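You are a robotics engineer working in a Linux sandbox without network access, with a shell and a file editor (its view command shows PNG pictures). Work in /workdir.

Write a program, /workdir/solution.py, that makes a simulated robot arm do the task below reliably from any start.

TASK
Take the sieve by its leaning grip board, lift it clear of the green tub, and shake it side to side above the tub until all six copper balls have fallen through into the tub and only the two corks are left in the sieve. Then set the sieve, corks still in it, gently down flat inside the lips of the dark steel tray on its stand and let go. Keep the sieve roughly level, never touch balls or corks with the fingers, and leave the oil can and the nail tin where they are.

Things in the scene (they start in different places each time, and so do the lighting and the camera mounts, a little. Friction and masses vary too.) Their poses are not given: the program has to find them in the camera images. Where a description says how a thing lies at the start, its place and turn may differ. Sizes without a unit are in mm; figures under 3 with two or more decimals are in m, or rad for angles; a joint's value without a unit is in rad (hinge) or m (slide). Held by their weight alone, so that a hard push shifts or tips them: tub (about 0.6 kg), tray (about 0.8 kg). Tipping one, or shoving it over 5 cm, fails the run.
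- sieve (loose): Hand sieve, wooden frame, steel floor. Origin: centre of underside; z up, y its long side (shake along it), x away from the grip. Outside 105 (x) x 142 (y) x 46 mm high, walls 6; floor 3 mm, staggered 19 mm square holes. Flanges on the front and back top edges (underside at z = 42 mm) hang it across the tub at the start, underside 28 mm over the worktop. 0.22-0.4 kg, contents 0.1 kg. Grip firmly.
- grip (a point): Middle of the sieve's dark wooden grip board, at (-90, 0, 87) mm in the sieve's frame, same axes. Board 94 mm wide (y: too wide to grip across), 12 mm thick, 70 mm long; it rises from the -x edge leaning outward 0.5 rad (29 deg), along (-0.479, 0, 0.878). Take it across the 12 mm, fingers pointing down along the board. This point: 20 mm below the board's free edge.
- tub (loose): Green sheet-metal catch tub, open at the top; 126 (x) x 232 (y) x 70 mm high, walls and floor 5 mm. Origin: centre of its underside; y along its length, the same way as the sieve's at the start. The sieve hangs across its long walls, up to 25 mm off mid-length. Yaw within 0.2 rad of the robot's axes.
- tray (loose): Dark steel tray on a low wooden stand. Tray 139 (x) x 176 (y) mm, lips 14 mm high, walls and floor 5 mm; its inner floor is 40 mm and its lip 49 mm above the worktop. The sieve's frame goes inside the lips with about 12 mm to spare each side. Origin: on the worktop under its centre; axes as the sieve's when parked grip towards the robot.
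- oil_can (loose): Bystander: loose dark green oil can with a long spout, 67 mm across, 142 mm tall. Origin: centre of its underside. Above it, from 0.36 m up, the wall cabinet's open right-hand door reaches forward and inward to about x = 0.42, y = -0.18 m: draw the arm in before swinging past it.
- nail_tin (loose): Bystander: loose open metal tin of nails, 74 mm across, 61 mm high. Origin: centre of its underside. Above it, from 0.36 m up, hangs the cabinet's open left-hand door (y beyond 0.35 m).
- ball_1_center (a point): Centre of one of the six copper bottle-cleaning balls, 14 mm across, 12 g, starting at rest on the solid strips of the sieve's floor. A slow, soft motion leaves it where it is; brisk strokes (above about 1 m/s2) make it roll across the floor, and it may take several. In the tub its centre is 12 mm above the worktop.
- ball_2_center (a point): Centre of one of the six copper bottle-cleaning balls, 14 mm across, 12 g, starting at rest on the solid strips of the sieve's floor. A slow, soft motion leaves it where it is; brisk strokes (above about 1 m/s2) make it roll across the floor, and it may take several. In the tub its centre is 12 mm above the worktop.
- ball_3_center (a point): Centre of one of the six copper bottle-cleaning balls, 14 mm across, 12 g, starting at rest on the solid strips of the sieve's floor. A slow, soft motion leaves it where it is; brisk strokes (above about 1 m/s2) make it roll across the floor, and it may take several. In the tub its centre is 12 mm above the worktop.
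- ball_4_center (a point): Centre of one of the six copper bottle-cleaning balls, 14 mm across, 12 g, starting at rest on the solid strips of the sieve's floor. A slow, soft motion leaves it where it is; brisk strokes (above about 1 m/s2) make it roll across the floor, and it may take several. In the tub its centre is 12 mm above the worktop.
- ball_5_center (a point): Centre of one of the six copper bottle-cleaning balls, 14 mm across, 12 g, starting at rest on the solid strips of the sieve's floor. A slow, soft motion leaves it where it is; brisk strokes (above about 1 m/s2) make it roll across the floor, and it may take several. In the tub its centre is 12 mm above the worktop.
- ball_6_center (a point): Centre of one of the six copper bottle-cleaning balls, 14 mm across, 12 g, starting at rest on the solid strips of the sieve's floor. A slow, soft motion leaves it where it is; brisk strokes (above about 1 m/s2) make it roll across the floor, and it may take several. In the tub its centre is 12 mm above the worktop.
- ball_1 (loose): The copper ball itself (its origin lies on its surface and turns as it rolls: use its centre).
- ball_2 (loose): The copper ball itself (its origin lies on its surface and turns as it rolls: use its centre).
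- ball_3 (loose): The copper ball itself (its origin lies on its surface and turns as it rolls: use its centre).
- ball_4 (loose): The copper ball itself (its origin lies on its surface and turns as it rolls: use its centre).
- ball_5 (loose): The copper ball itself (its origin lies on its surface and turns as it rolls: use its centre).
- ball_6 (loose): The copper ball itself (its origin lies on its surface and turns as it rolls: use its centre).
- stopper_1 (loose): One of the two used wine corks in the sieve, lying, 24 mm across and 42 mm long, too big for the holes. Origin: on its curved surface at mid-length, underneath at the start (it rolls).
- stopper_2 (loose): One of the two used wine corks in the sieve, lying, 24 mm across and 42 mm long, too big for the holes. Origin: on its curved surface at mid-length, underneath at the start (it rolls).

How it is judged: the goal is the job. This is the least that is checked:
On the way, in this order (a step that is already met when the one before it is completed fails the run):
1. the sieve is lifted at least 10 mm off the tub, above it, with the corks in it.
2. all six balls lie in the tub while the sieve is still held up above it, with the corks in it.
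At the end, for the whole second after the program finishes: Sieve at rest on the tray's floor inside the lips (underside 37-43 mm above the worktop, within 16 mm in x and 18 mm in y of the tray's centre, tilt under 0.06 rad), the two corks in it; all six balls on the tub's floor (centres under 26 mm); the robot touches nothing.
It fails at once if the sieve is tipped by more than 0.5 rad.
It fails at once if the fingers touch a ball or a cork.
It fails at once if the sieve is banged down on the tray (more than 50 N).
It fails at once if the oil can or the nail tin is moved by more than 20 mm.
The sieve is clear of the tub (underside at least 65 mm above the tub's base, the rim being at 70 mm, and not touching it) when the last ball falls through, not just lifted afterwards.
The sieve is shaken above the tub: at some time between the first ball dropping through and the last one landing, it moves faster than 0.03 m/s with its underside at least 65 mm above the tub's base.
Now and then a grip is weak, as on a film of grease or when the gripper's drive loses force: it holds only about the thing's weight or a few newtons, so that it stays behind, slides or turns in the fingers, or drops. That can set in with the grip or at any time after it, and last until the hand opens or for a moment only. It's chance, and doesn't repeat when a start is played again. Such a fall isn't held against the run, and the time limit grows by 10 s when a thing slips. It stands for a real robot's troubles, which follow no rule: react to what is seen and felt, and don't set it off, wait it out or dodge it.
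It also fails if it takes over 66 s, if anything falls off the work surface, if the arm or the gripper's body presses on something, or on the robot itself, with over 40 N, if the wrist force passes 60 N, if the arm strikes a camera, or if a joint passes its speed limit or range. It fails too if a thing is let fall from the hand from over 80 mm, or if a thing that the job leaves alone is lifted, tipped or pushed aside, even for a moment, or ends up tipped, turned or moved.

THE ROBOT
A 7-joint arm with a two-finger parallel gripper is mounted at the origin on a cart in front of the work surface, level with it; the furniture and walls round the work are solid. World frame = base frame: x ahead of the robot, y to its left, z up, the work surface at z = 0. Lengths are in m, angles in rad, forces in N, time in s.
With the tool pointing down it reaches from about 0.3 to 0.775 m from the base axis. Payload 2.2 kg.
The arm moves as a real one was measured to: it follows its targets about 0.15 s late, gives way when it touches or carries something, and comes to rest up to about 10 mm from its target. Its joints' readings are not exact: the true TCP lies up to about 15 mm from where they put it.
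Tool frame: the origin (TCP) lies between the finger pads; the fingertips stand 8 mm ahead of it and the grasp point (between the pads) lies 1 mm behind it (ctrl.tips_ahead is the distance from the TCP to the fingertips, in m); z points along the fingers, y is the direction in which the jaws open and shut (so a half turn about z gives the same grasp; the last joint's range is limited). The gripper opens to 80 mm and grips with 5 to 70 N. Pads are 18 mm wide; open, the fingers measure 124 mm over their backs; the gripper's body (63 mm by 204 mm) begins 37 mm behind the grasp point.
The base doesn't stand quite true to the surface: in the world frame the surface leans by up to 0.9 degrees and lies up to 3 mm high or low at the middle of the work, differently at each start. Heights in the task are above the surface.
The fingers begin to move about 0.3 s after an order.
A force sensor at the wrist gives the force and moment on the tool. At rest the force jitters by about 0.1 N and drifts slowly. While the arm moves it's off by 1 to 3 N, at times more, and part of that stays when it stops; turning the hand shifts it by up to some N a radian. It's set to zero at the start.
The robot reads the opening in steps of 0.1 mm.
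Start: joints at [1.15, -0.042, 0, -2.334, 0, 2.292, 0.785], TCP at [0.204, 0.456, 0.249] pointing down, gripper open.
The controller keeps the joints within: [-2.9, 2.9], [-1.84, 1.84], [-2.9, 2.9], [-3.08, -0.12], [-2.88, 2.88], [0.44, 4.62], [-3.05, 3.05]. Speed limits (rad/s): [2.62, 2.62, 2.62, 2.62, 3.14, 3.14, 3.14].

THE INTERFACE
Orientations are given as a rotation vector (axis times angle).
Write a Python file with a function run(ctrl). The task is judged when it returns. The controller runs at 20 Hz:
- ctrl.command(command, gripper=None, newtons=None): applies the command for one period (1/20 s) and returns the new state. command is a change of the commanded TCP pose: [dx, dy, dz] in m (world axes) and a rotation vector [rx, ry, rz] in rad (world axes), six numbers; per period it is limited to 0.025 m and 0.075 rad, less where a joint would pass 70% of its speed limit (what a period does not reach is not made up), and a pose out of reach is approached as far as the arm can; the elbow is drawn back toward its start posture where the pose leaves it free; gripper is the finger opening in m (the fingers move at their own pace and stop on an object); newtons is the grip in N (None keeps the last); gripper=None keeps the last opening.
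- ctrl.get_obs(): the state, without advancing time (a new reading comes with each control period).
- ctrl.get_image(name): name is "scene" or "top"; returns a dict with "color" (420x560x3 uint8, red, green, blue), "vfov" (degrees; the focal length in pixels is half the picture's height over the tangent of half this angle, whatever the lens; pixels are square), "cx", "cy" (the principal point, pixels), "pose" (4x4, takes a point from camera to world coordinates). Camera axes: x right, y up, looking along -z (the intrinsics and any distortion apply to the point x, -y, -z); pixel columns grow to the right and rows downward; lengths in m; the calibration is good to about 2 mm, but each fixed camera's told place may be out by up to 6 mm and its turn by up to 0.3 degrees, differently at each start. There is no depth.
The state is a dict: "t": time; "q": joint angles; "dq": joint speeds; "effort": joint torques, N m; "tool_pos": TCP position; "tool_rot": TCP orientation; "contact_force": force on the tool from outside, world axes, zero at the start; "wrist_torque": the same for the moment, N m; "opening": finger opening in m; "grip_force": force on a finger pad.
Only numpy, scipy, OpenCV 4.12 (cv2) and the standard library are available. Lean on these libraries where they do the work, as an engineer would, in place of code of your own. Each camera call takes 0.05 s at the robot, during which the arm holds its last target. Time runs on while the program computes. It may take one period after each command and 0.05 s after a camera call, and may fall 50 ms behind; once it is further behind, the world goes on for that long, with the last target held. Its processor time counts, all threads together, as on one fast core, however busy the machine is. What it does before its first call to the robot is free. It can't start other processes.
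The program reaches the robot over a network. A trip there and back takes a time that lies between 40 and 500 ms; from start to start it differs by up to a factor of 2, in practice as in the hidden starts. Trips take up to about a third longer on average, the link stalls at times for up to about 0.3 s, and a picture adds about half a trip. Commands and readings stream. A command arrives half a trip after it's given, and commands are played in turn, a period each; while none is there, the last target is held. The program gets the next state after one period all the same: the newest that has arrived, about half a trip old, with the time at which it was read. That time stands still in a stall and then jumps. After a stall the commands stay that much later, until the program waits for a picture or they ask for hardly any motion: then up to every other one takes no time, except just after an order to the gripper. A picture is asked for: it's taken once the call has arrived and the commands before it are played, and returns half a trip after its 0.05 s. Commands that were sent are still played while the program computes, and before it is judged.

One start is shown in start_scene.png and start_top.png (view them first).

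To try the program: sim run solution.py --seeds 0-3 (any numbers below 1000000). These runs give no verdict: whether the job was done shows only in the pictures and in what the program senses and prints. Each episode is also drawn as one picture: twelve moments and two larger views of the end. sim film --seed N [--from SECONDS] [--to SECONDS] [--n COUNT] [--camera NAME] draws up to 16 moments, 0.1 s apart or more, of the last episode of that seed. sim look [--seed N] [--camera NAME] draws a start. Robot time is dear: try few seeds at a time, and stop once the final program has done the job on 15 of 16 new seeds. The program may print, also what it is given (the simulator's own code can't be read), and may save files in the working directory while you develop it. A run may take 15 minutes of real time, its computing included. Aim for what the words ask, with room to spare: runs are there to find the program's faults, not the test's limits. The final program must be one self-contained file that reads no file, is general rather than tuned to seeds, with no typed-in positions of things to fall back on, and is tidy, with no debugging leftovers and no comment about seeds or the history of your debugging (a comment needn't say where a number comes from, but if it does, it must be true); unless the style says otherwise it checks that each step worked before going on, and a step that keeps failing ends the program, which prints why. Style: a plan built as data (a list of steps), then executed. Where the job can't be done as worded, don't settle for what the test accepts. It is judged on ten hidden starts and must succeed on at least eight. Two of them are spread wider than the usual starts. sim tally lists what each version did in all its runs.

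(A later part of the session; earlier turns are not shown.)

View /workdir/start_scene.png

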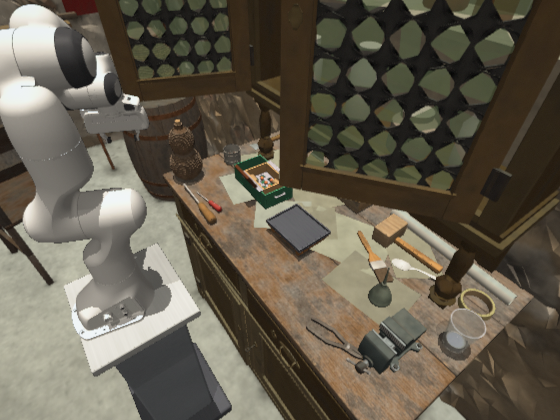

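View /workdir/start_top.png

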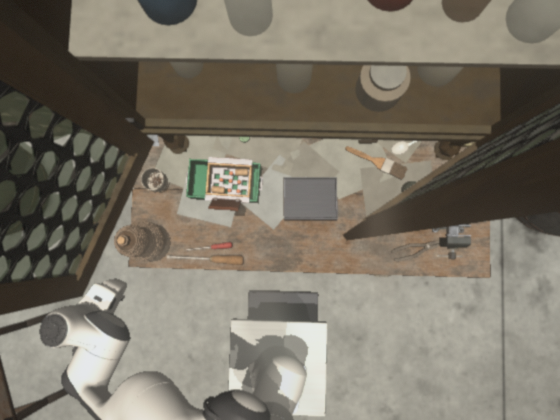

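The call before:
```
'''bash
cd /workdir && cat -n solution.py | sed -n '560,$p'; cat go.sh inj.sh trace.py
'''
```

```text
   560	                  + load_mass * (load_place - hub))
   561	        gives_at = axis @ np.cross(masses, (0, 0, 9.81)) + direction * WRIST_FRICTION
   562	        return J[:, 5] * np.clip((gives_at - self.recent('effort')[5]) / WRIST_STIFFNESS, -0.06, 0.06)
   563	
   564	    def move(self, goal, speed, ramp=0.4, steer=False, slack=np.zeros(6), until=None):
   565	        """A straight move, slowed wherever the joints need it. Returns True if until() stopped it.
   566	
   567	        With steer, the tool is guided back whenever the joints' friction takes it off its line.
   568	        slack is an extra command, given while the move gathers speed.
   569	        """
   570	        change = twist(self.aim, goal)
   571	        length = np.linalg.norm(change * LEVER) + 1e-9
   572	        steps = int(np.clip(length / 0.005, 4, 60))
   573	        q, times, _ = predict(self.aim_q[None], self.rest, goal, speed, steps)
   574	        self.aim_q = q[0]
   575	        clock = np.r_[0, np.cumsum(gaussian_filter1d(maximum_filter1d(times[0], 5), 1.5))] + 1e-6
   576	        ramp_ticks = round(ramp / PERIOD)
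   577	        pace = np.convolve(np.ones(int(clock[-1] / PERIOD) + 1), np.ones(ramp_ticks))
   578	        shares = np.interp(np.cumsum(pace) / pace.sum() * clock[-1], clock, np.linspace(0, 1, steps + 1))
   579	        for tick, share in enumerate(np.diff(shares, prepend=0)):
   580	            left = twist(self.tool, goal)
   581	            astray = left - change * ((left * LEVER) @ (change * LEVER)) / length ** 2
   582	            extra = steer * STEERING * PERIOD * astray + (tick < ramp_ticks) * slack / ramp_ticks
   583	            if self.send(share * change + extra) and until and until():
   584	                return True
   585	        return False
   586	
   587	    def open(self):
   588	        """Open fully; returns once the fingers are well apart."""
   589	        self.send(gripper=0.08, newtons=20)
   590	        if not self.wait(lambda: self.obs['opening'] > 0.04, 0.1, 2.5):
   591	            raise Failed('the fingers did not open')
   592	
   593	    def close_on(self, place, thickness, newtons):
   594	        """Close fast to near the thickness, creep the rest so as not to jolt the thing, then squeeze.
   595	
   596	        Meanwhile the tool is steered to stay at place, from which the elbow's settling would turn it.
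   597	        """
   598	        near = thickness + 0.012
   599	        fast = [near] * round((self.obs['opening'] - near) / FINGER_SPEED / PERIOD)
   600	        for opening in [*fast, *np.arange(near, thickness - 0.003, -0.0005)]:
   601	            self.send(STEERING * PERIOD * twist(self.tool, place), opening, 10)
   602	        self.send(gripper=0.0, newtons=newtons)
   603	        self.wait(lambda: self.recent('grip_force', 2) > 0.8 * newtons, 0.3, 0.9)
   604	        self.start_from_here()
   605	
   606	
   607	# ---------------------------------------------------------------- the job
   608	
   609	FAST, CARRY, GENTLE, TOUCH = 0.25, 0.14, 0.05, 0.014     # tool speeds, m/s
   610	WORK_HEIGHT = TUB_RIM + 0.021                            # of the sieve's underside, to shake and carry
   611	STAND_OFF = pose((0, 0, -0.06))                          # back along the fingers, clear of the board
   612	SAG = 0.011                                              # of the arm as it takes the sieve's weight
   613	DROOP = 0.011                                            # of the sieve in the pads, under its weight
   614	GRIP_FORCE = 70
   615	LEAST_LOAD = 0.2                                         # N m at the wrist; the lightest sieve gives about twice that
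   616	GOOD_MATCH = 0.65
   617	# Bouts of shaking, taken in turn: strokes per second, amplitude along the tub, amplitude across it.
   618	BOUTS = ((1.5, 0.023, 0.0), (1.8, 0.023, 0.0), (1.8, 0.022, 0.004))
   619	MOST_BOUTS = 8
   620	ROUTES = 80
   621	
   622	
   623	def grip_pose(lean):
   624	    """The tool on the board, in the sieve's frame, its wrist leaning left within the board's plane."""
   625	    return BOARD @ pose((0, 0, -0.005), (0, -DROOP, 0)) @ pose(rotvec=(-lean, 0, 0)) @ TOOL_DOWN
   626	
   627	
   628	def misfit(T, goal):
   629	    """How far a pose is from a goal: across the bench, in height, and in angle."""
   630	    error = twist(goal, T)
   631	    return np.array([np.abs(error[:2] @ goal[:2, :2]).max(), abs(error[2]), np.linalg.norm(error[3:])])
   632	
   633	
   634	class Job:
   635	    """What is known of the scene, and the steps. Things' poses are as the overhead camera sees them."""
   636	
   637	    def __init__(self, ctrl):
   638	        self.ctrl = ctrl
   639	        self.arm = Arm(ctrl)
   640	        self.rng = np.random.default_rng(0)
   641	        self.top = self.side = None             # the latest pictures
   642	        self.side_shift = np.zeros(3)           # brings the side camera into line with the overhead one
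   643	        self.hand_shift = np.zeros(3)           # the same for the joints' reading of the tool
   644	        self.tub = self.tray = self.sieve = None
   645	        self.grip = None                        # the tool in the sieve's frame, as planned
   646	        self.in_hand = None                     # the sieve in the tool's frame, as last seen
   647	        self.empty_moment = 0.0
   648	        self.bouts = self.clean_looks = self.slips = 0
   649	        self.trusts_grip = True
   650	        self.at_bench = self.holding = self.sifted = self.sifted_twice = False
   651	
   652	    # ---- seeing and feeling
   653	
   654	    def look(self):
   655	        self.top = View(self.ctrl.get_image('top'))
   656	        self.side = View(self.ctrl.get_image('scene'), self.side_shift)
   657	        self.arm.send()
   658	
   659	    def arm_shades(self):
   660	        return DOOR_SHADES + self.arm.forearm_boxes()
   661	
   662	    def hand_shades(self):
   663	        return self.arm_shades() + boxes_at(pose(self.hand_shift) @ self.arm.tool, HAND_BOXES)
   664	
   665	    def shades_on_bench(self):
   666	        return self.hand_shades() + boxes_at(self.sieve, SIEVE_BULK)
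   667	
   668	    def shades_on_sieve(self):
   669	        return self.hand_shades() + boxes_at(self.tub, TUB_BOXES)
   670	
   671	    def see_sieve(self, near):
   672	        self.look()
   673	        sieve, match = fit(SIEVE_EDGES, near, [self.top, self.side], IN_HAND, self.shades_on_sieve(), SIEVE_BOXES)
   674	        if match < GOOD_MATCH:
   675	            raise Failed('the sieve is not where it should be')
   676	        self.sieve = sieve
   677	
   678	    def see_held_sieve(self):
   679	        self.see_sieve(self.arm.tool @ self.in_hand)
   680	        self.in_hand = inv(self.arm.tool) @ self.sieve
   681	        if self.trusts_grip and self.has_slid():
   682	            raise Failed('the sieve has slid in the fingers')
   683	
   684	    def see_slipped_sieve(self):
   685	        self.look()
   686	        sieve, match = find_slipped_sieve(self.top, self.side, self.shades_on_sieve(), self.sieve)
   687	        if match < 0.55:
   688	            raise Failed('cannot find the sieve')
   689	        self.sieve = sieve
   690	
   691	    def see_tub_again(self):
   692	        tub, match = find_box(self.top, TUB_LOOK, TUB_OUTLINE, self.shades_on_bench(), self.tub)
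   693	        if match > GOOD_MATCH:
   694	            self.tub = tub
   695	
   696	    def see_tray_again(self):
   697	        tray, match = find_box(self.top, TRAY_LOOK, TRAY_OUTLINE, self.shades_on_bench(), self.tray)
   698	        if match > GOOD_MATCH:
   699	            self.tray = tray
   700	
   701	    def moment(self, count=4):
   702	        """The wrist's moment about the level axis across the hand, which the sieve's weight adds to."""
   703	        return self.arm.recent('wrist_torque', count) @ np.cross((0, 0, 1), self.arm.tool[:3, 1]) / np.cos(0.5)
   704	
   705	    def carries_weight(self, count=4):
   706	        return self.moment(count) - self.empty_moment > LEAST_LOAD
   707	
   708	    def has_board(self):
   709	        return self.arm.obs['opening'] > BOARD_THICKNESS / 2
   710	
   711	    def pinches_board(self):
   712	        return (abs(self.arm.recent('opening', 2) - BOARD_THICKNESS) < 0.002
   713	                and self.arm.recent('grip_force', 2) > GRIP_FORCE / 2)
   714	
   715	    def has_slid(self):
   716	        change = twist(self.grip, inv(self.sieve) @ pose(self.hand_shift) @ self.arm.tool)
   717	        return np.linalg.norm(change[:3]) > 0.015 or np.linalg.norm(change[3:]) > 0.13
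   718	
   719	    def watch_force(self):
   720	        if np.linalg.norm(self.arm.recent('contact_force', 2)) > 25:
   721	            raise Failed('the hand ran into something')
   722	
   723	    def watch_grip(self):
   724	        self.watch_force()
   725	        if not self.pinches_board():
   726	            raise Failed('the fingers lost their grip on the board')
   727	
   728	    def watch_board(self):
   729	        self.watch_force()
   730	        if not self.has_board():
   731	            raise Failed('the sieve has dropped')
   732	
   733	    def watch_load(self):
   734	        self.watch_grip()
   735	        if not self.carries_weight(12):
   736	            raise Failed("the sieve's weight has left the hand")
   737	
   738	    def parked(self):
   739	        across, height, _ = misfit(self.sieve, raised(self.tray, TRAY_FLOOR))
   740	        return across < 0.012 and height < 0.010 and tilt_of(self.sieve) < 0.06
   741	
   742	    # ---- moving the held sieve
   743	
   744	    def detours(self, start, goal):
   745	        """Poses to pass through between two of the sieve's; each leaves the arm in a different posture."""
   746	        middle = displaced(start, twist(start, goal) / 2)
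   747	        changes = self.rng.uniform((-0.04, 0, 0, 0, 0, -0.3), (0.02, 0, 0, 0, 0, 0.3), (ROUTES, 6))
   748	        return np.array([displaced(middle, change) for change in changes])
   749	
   750	    def travel(self, goal, drop=0.0):
   751	        """Carry the sieve to goal at working height, such that the arm can then lower it by drop."""
   752	        arm, grip = self.arm, inv(self.in_hand)
   753	        if misfit(self.sieve, goal)[0] > 0.1:
   754	            vias = self.detours(self.sieve, goal) @ grip
   755	            ends = np.broadcast_to(goal @ grip, vias.shape)
   756	            legs = [(vias, CARRY, 0, 16), (ends, CARRY, 1, 16), (raised(ends, -drop), GENTLE, 4, 8)]
   757	            arm.move(vias[best_route(arm.aim_q, arm.rest, legs)], CARRY, ramp=0.5)
   758	            arm.move(goal @ grip, CARRY, ramp=0.5)
   759	            arm.settle()
   760	            self.see_held_sieve()
   761	
   762	    def line_up(self, goal, aim_for, accept):
   763	        """Bring the sieve to goal by eye. The limits are on misfit(); the joints stick, so aim_for is not always met."""
   764	        for _ in range(3):
   765	            if np.all(misfit(self.sieve, goal) < aim_for):
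   766	                return
   767	            self.arm.move(goal @ inv(self.in_hand), GENTLE, ramp=0.3, steer=True)
   768	            self.arm.settle()
   769	            self.see_held_sieve()
   770	        if not np.all(misfit(self.sieve, goal) < accept):
   771	            raise Failed('the sieve cannot be lined up')
   772	
   773	    def shake(self, centre, rate, along, across):
   774	        """Five strokes each way about centre, which the sieve is drawn to during the first.
   775	
   776	        It swings a little about the arm's base as it goes, which spares the wrist's joints.
   777	        """
   778	        t = np.arange(1, round(5 / rate / PERIOD) + 1) * PERIOD
   779	        envelope = np.clip(np.minimum(t, t[-1] - t) * rate, 0, 1)
   780	        x_axis, y_axis, place = centre[:3, 0], centre[:3, 1], centre[:3, 3]
   781	        swing = np.cross(place, y_axis)[2] / (place[:2] @ place[:2])
   782	        off_centre = twist(centre, self.sieve)
   783	        for size, remaining, phase in zip(envelope, np.clip(1 - t * rate, 0, 1), 2 * np.pi * rate * t):
   784	            x, y = size * across * np.cos(phase), size * along * np.sin(phase)
   785	            goal = displaced(centre, np.r_[x * x_axis + y * y_axis, 0, 0, y * swing] + remaining * off_centre)
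   786	            self.arm.send(twist(self.arm.aim, goal @ inv(self.in_hand)))
   787	        self.arm.settle()
   788	
   789	    def lower_to_contact(self, most, speed):
   790	        before = self.arm.recent('contact_force')[2]
   791	        touched = self.arm.move(raised(self.arm.aim, -most), speed, ramp=0.2, steer=True,
   792	                                until=lambda: self.arm.recent('contact_force', 2)[2] > before + 2.5)
   793	        self.arm.settle()
   794	        return touched
   795	
   796	    # ---- steps
   797	
   798	    def survey(self):
   799	        self.side_shift = np.zeros(3)
   800	        self.look()
   801	        x, y, _ = coarse_search(self.top, TUB_LOOK, TUB_RIM, YAWS)
   802	        x, y, yaw = coarse_search(self.top, SIEVE_LOOK, SIEVE_HANGS_AT + SIEVE_TOP, YAWS, (x, y), 0.07)
   803	        self.sieve, sieve_match = fit(SIEVE_EDGES, upright(x, y, SIEVE_HANGS_AT, yaw), [self.top], ON_BENCH,
   804	                                      DOOR_SHADES, SIEVE_BOXES)
   805	        self.tub, tub_match = find_box(self.top, TUB_LOOK, TUB_OUTLINE, self.shades_on_bench())
   806	        self.tray, tray_match = find_box(self.top, TRAY_LOOK, TRAY_OUTLINE, self.shades_on_bench())
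   807	        as_seen, side_match = fit(placed(SIEVE_EDGES, self.sieve), np.eye(4), [self.side], SHIFT_ONLY,
   808	                                  self.shades_on_sieve() + boxes_at(self.sieve, SIEVE_BOXES))
   809	        for name, match in (('sieve', sieve_match), ('tub', tub_match), ('tray', tray_match),
   810	                            ('sieve from the side', side_match)):
   811	            if match < 0.5:
   812	                raise Failed(f'cannot see the {name}')
   813	        self.side_shift = -as_seen[:3, 3]
   814	
   815	    def approach(self):
   816	        """Choose the way in and the lean of the hand that suit the whole job, and stand off the board."""
   817	        arm = self.arm
   818	        leans = self.rng.uniform(-0.3 if self.at_bench else -0.15, 0.35, ROUTES)
   819	        grips = np.array([grip_pose(lean) for lean in leans])
   820	        gates = self.rng.uniform((0.28, 0.0, 0.24, -0.6, 0.0), (0.40, 0.24, 0.27, 0.6, 0.7), (ROUTES, 5))
   821	        vias = np.array([upright(*gate[:4]) @ pose(rotvec=(0, -gate[4], 0)) @ TOOL_DOWN for gate in gates])
   822	        if self.at_bench:
   823	            vias[::2] = arm.aim
   824	        over_tray = raised(self.tray, WORK_HEIGHT)
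   825	        lifted = upright(*self.sieve[:2, 3], WORK_HEIGHT, yaw_of(self.sieve))
   826	        legs = [(vias, FAST, 0, 20), (self.sieve @ grips @ STAND_OFF, FAST, 1, 24), (self.sieve @ grips, GENTLE, 4, 6),
   827	                (lifted @ grips, GENTLE, 2 if self.sifted else 10, 10),
   828	                (self.detours(lifted, over_tray) @ grips, CARRY, 0, 16), (over_tray @ grips, CARRY, 1, 16),
   829	                (raised(self.tray, TRAY_FLOOR) @ grips, GENTLE, 4, 6)]
   830	        best = best_route(arm.aim_q, arm.rest, legs, 15 * leans ** 2)
   831	        self.grip, self.at_bench = grips[best], True
   832	
   833	        goal = pose(-self.hand_shift) @ self.sieve @ self.grip @ STAND_OFF
   834	        arm.move(vias[best], FAST)
   835	        arm.move(goal, FAST)
   836	        arm.settle()
   837	        if np.any(misfit(arm.tool, goal) > (0.012, 0.012, 0.06)):
   838	            arm.move(goal, FAST)
   839	            arm.settle()
   840	        if np.any(misfit(arm.tool, goal) > (0.015, 0.015, 0.1)):
   841	            raise Failed('the hand cannot reach the board')
   842	        self.look()
   843	        shift = find_hand(self.top, self.side, arm.tool, self.arm_shades())
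   844	        if shift is not None:
   845	            self.hand_shift = shift
   846	
   847	    def grasp(self):
   848	        arm = self.arm
   849	        goal = pose(-self.hand_shift) @ self.sieve @ self.grip
   850	        before = arm.recent('contact_force')
   851	        if arm.move(goal, GENTLE, ramp=0.3, steer=True,
   852	                    until=lambda: np.linalg.norm(arm.recent('contact_force', 2) - before) > 6):
   853	            raise Failed('the open hand struck the board')
   854	        arm.settle()
   855	        if np.any(misfit(arm.tool, goal) > (0.012, 0.012, 0.08)):
   856	            raise Failed('the hand is not round the board')
   857	        self.empty_moment = self.moment()
   858	        arm.close_on(goal, BOARD_THICKNESS, GRIP_FORCE)
   859	        self.in_hand = inv(arm.tool) @ self.sieve
   860	        self.trusts_grip, self.slips = True, 0
   861	        if not self.pinches_board():
   862	            raise Failed('the fingers have no firm hold of the board')
   863	
   864	    def lift(self):
   865	        """Straight up and level, so that the balls stay put until the sieve is clear of the tub."""
   866	        arm = self.arm
   867	        lowest = apply(arm.tool @ self.in_hand, SIEVE_CORNERS)[:, 2].min()
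   868	        self.holding = True
   869	        goal = raised(arm.aim, max(WORK_HEIGHT - lowest, 0) + SAG)
   870	        slack = arm.wrist_slack(goal, self.sieve[:3, 3], SIEVE_MASS)
   871	        arm.move(goal, GENTLE, ramp=0.5, steer=True, slack=slack)
   872	        arm.settle()
   873	        if not self.carries_weight():
   874	            raise Failed('the sieve did not come up with the hand')
   875	        self.see_held_sieve()
   876	        self.see_tub_again()
   877	
   878	    def sift(self):
   879	        """Shake until the sieve has looked empty after two bouts running; the hand hides part of its floor."""
   880	        centre = raised(self.tub, WORK_HEIGHT)
   881	        while not self.sifted:
   882	            if self.bouts >= MOST_BOUTS:
   883	                raise Failed('copper still shows in the sieve')
   884	            self.travel(centre)
   885	            self.line_up(centre, aim_for=(0.034, 0.013, 0.07), accept=(0.034, 0.013, 0.1))
   886	            self.shake(centre, *BOUTS[self.bouts % len(BOUTS)])
   887	            self.bouts += 1
   888	            self.see_held_sieve()
   889	            empty = balls_in_sieve(self.top, self.sieve, self.hand_shades()) == 0
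   890	            self.clean_looks = self.clean_looks + 1 if empty else 0
   891	            self.sifted = self.clean_looks >= 2
   892	
   893	    def carry(self):
   894	        goal = raised(self.tray, WORK_HEIGHT)
   895	        self.travel(goal, drop=WORK_HEIGHT - TRAY_FLOOR)
   896	        self.line_up(goal, aim_for=(0.015, 0.012, 0.08), accept=(0.02, 0.015, 0.1))
   897	
   898	    def count(self):
   899	        """With the tub in plain view, go back for more shaking, once, if a ball is missing."""
   900	        seen = balls_in_tub(self.top, self.tub, self.shades_on_bench())
   901	        if seen < BALLS and not self.sifted_twice:
   902	            self.sifted, self.sifted_twice, self.clean_looks = False, True, 0
   903	            raise Failed(f'only {seen} balls show in the tub')
   904	
   905	    def set_down(self):
   906	        hover = 0.022
   907	        self.line_up(raised(self.tray, TRAY_FLOOR + hover), aim_for=(0.004, 0.007, 0.035), accept=(0.008, 0.01, 0.06))
   908	        if not self.lower_to_contact(hover + 0.025, TOUCH):
   909	            raise Failed('the sieve did not meet the tray')
   910	        self.see_held_sieve()
   911	        if not self.parked():
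   912	            raise Failed("the sieve is not down inside the tray's lips")
   913	
   914	    def let_go(self):
   915	        arm = self.arm
   916	        self.holding = False
   917	        arm.open()
   918	        arm.move(arm.aim @ STAND_OFF, 0.1)
   919	        arm.settle()
   920	
   921	    def inspect(self):
   922	        self.see_sieve(self.sieve)
   923	        if not self.parked():
   924	            raise Failed('the sieve does not lie flat in the tray')
   925	        seen = balls_in_tub(self.top, self.tub, self.shades_on_bench())
   926	        print(f'The sieve is on the tray; {seen} of {BALLS} balls show in the tub.')
   927	
   928	    def take_stock(self):
   929	        """After trouble with the sieve in hand: go on if the hold is still good, else put it down."""
   930	        arm = self.arm
   931	        self.slips += 1
   932	        arm.settle()
   933	        self.sieve = arm.tool @ self.in_hand
   934	        if not self.has_board():
   935	            return 'back off'
   936	        self.see_slipped_sieve()
   937	        self.in_hand = inv(arm.tool) @ self.sieve
   938	        if self.slips > 1 or not self.pinches_board() or self.has_slid():
   939	            self.trusts_grip = False
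   940	            return 'bring to safety'
   941	
   942	    def bring_to_safety(self):
   943	        """Bring a badly held sieve over a place where it cannot tip: the tray if sifted, else the tub."""
   944	        rest = raised(self.tray, TRAY_FLOOR) if self.sifted else raised(self.tub, SIEVE_HANGS_AT)
   945	        x, y, z = apply(inv(self.tub), self.sieve[:3, 3])
   946	        in_tub = abs(x) < 0.012 and abs(y) < 0.045 and z < TUB_RIM - 0.012
   947	        if not in_tub:
   948	            here = upright(*self.sieve[:2, 3], WORK_HEIGHT, yaw_of(self.sieve))
   949	            if not self.sifted and abs(y) < 0.05:
   950	                here = raised(self.tub, WORK_HEIGHT)
   951	            self.line_up(here, aim_for=(0.03, 0.012, 0.1), accept=(0.03, 0.025, 0.25))
   952	            self.travel(raised(rest, WORK_HEIGHT - rest[2, 3]))
   953	            hover = raised(rest, 0.025 if self.sifted else WORK_HEIGHT - SIEVE_HANGS_AT - 0.005)
   954	            self.line_up(hover, aim_for=(0.006, 0.012, 0.08), accept=(0.014, 0.025, 0.25))
   955	
   956	    def back_off(self):
   957	        """Lower the sieve until something bears it, if it still hangs in the fingers, and let go."""
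   958	        arm = self.arm
   959	        arm.settle()
   960	        if self.holding and self.has_board() and self.carries_weight():
   961	            self.lower_to_contact(self.sieve[2, 3], 0.03)
   962	            self.sieve = arm.tool @ self.in_hand
   963	        self.let_go()
   964	
   965	    def find_again(self):
   966	        self.see_slipped_sieve()
   967	        self.see_tub_again()
   968	        self.see_tray_again()
   969	        if self.sifted and self.parked():
   970	            return 'inspect'
   971	
   972	
   973	# A step's action may return the name of a step to go to in place of `then`.
   974	# `watch` is checked on every new reading while the step runs.
   975	Step = namedtuple('Step', 'name action watch then on_failure')
   976	PLAN = [
   977	    Step('survey', Job.survey, None, 'approach', 'survey'),
   978	    Step('approach', Job.approach, Job.watch_force, 'grasp', 'back off'),
   979	    Step('grasp', Job.grasp, Job.watch_force, 'lift', 'back off'),
   980	    Step('lift', Job.lift, Job.watch_grip, 'sift', 'take stock'),
   981	    Step('sift', Job.sift, Job.watch_load, 'carry', 'take stock'),
   982	    Step('carry', Job.carry, Job.watch_load, 'count', 'take stock'),
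   983	    Step('count', Job.count, None, 'set down', 'sift'),
   984	    Step('set down', Job.set_down, Job.watch_grip, 'let go', 'lift'),
   985	    Step('let go', Job.let_go, None, 'inspect', 'let go'),
   986	    Step('inspect', Job.inspect, None, None, 'find again'),
   987	    # Reached only after a failure.
   988	    Step('take stock', Job.take_stock, None, 'lift', 'back off'),
   989	    Step('bring to safety', Job.bring_to_safety, Job.watch_board, 'back off', 'back off'),
   990	    Step('back off', Job.back_off, None, 'find again', 'back off'),
   991	    Step('find again', Job.find_again, None, 'approach', 'find again'),
   992	]
   993	MOST_FAILURES = 4
   994	
   995	
   996	def run(ctrl):
   997	    job = Job(ctrl)
   998	    steps = {step.name: step for step in PLAN}
   999	    failures = Counter()
  1000	    step = PLAN[0]
  1001	    while step:
  1002	        job.arm.watch = step.watch and partial(step.watch, job)
  1003	        try:
  1004	            following = step.action(job) or step.then
  1005	        except Failed as failure:
  1006	            print(f"{job.arm.obs['t']:.1f} s, {step.name}: {failure}")
  1007	            failures[step.name] += 1
  1008	            if failures[step.name] >= MOST_FAILURES:
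  1009	                print(f'Giving up: "{step.name}" keeps failing.')
  1010	                return
  1011	            following = step.on_failure
  1012	        step = steps.get(following)
cat p0_head.py p1_models.py p2_vision.py p3_arm.py p4_job.py > solution.py
cat solution.py ${EXTRA:-/dev/null} rec_tail.py > rec.py; mkdir -p rec
for s in "$@"; do sim run rec.py --seeds $s | grep -v '^1 run'; mv rec/last.pkl rec/r$s.pkl; done
sed "s/__STEP__/$2/;s/__DELAY__/$3/;s/__DUR__/$4/" inj_t.py | cat trace.py - > inj.py; EXTRA=inj.py bash go.sh $1

def _wrap(step):
    def action(job):
        r = step.action(job)
        if step.name=='approach': print('   lean %.2f'%np.arcsin((inv(BOARD)@job.grip)[1,2]*-1),'hand',job.hand_shift*1e3,'q',job.arm.obs['q'])
        if step.name=='grasp': print('   off',(inv(job.sieve@job.grip)@pose(job.hand_shift)@inv(job.in_hand@inv(job.sieve)))[:3,3]*1e3,'F',job.arm.recent('contact_force'))
        if step.name in('lift','set down','inspect','find again','take stock'):
            ref=job.tray if job.sifted else job.tub
            print('   %s t=%.1f'%(step.name,job.arm.obs['t']),twist(ref,job.sieve),'load %.2f'%(job.moment()-job.empty_moment),'balls',balls_in_sieve(job.top,job.sieve,job.hand_shades()),'tcp on board',(inv(job.sieve@BOARD)@pose(job.hand_shift)@job.arm.tool)[:3,3]*1e3)
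        if step.name=='sift': print('   sift t=%.1f'%job.arm.obs['t'],job.bouts,job.clean_looks,twist(job.tub,job.sieve))
        return r
    return step._replace(action=action)
PLAN=[_wrap(s) for s in PLAN]
```

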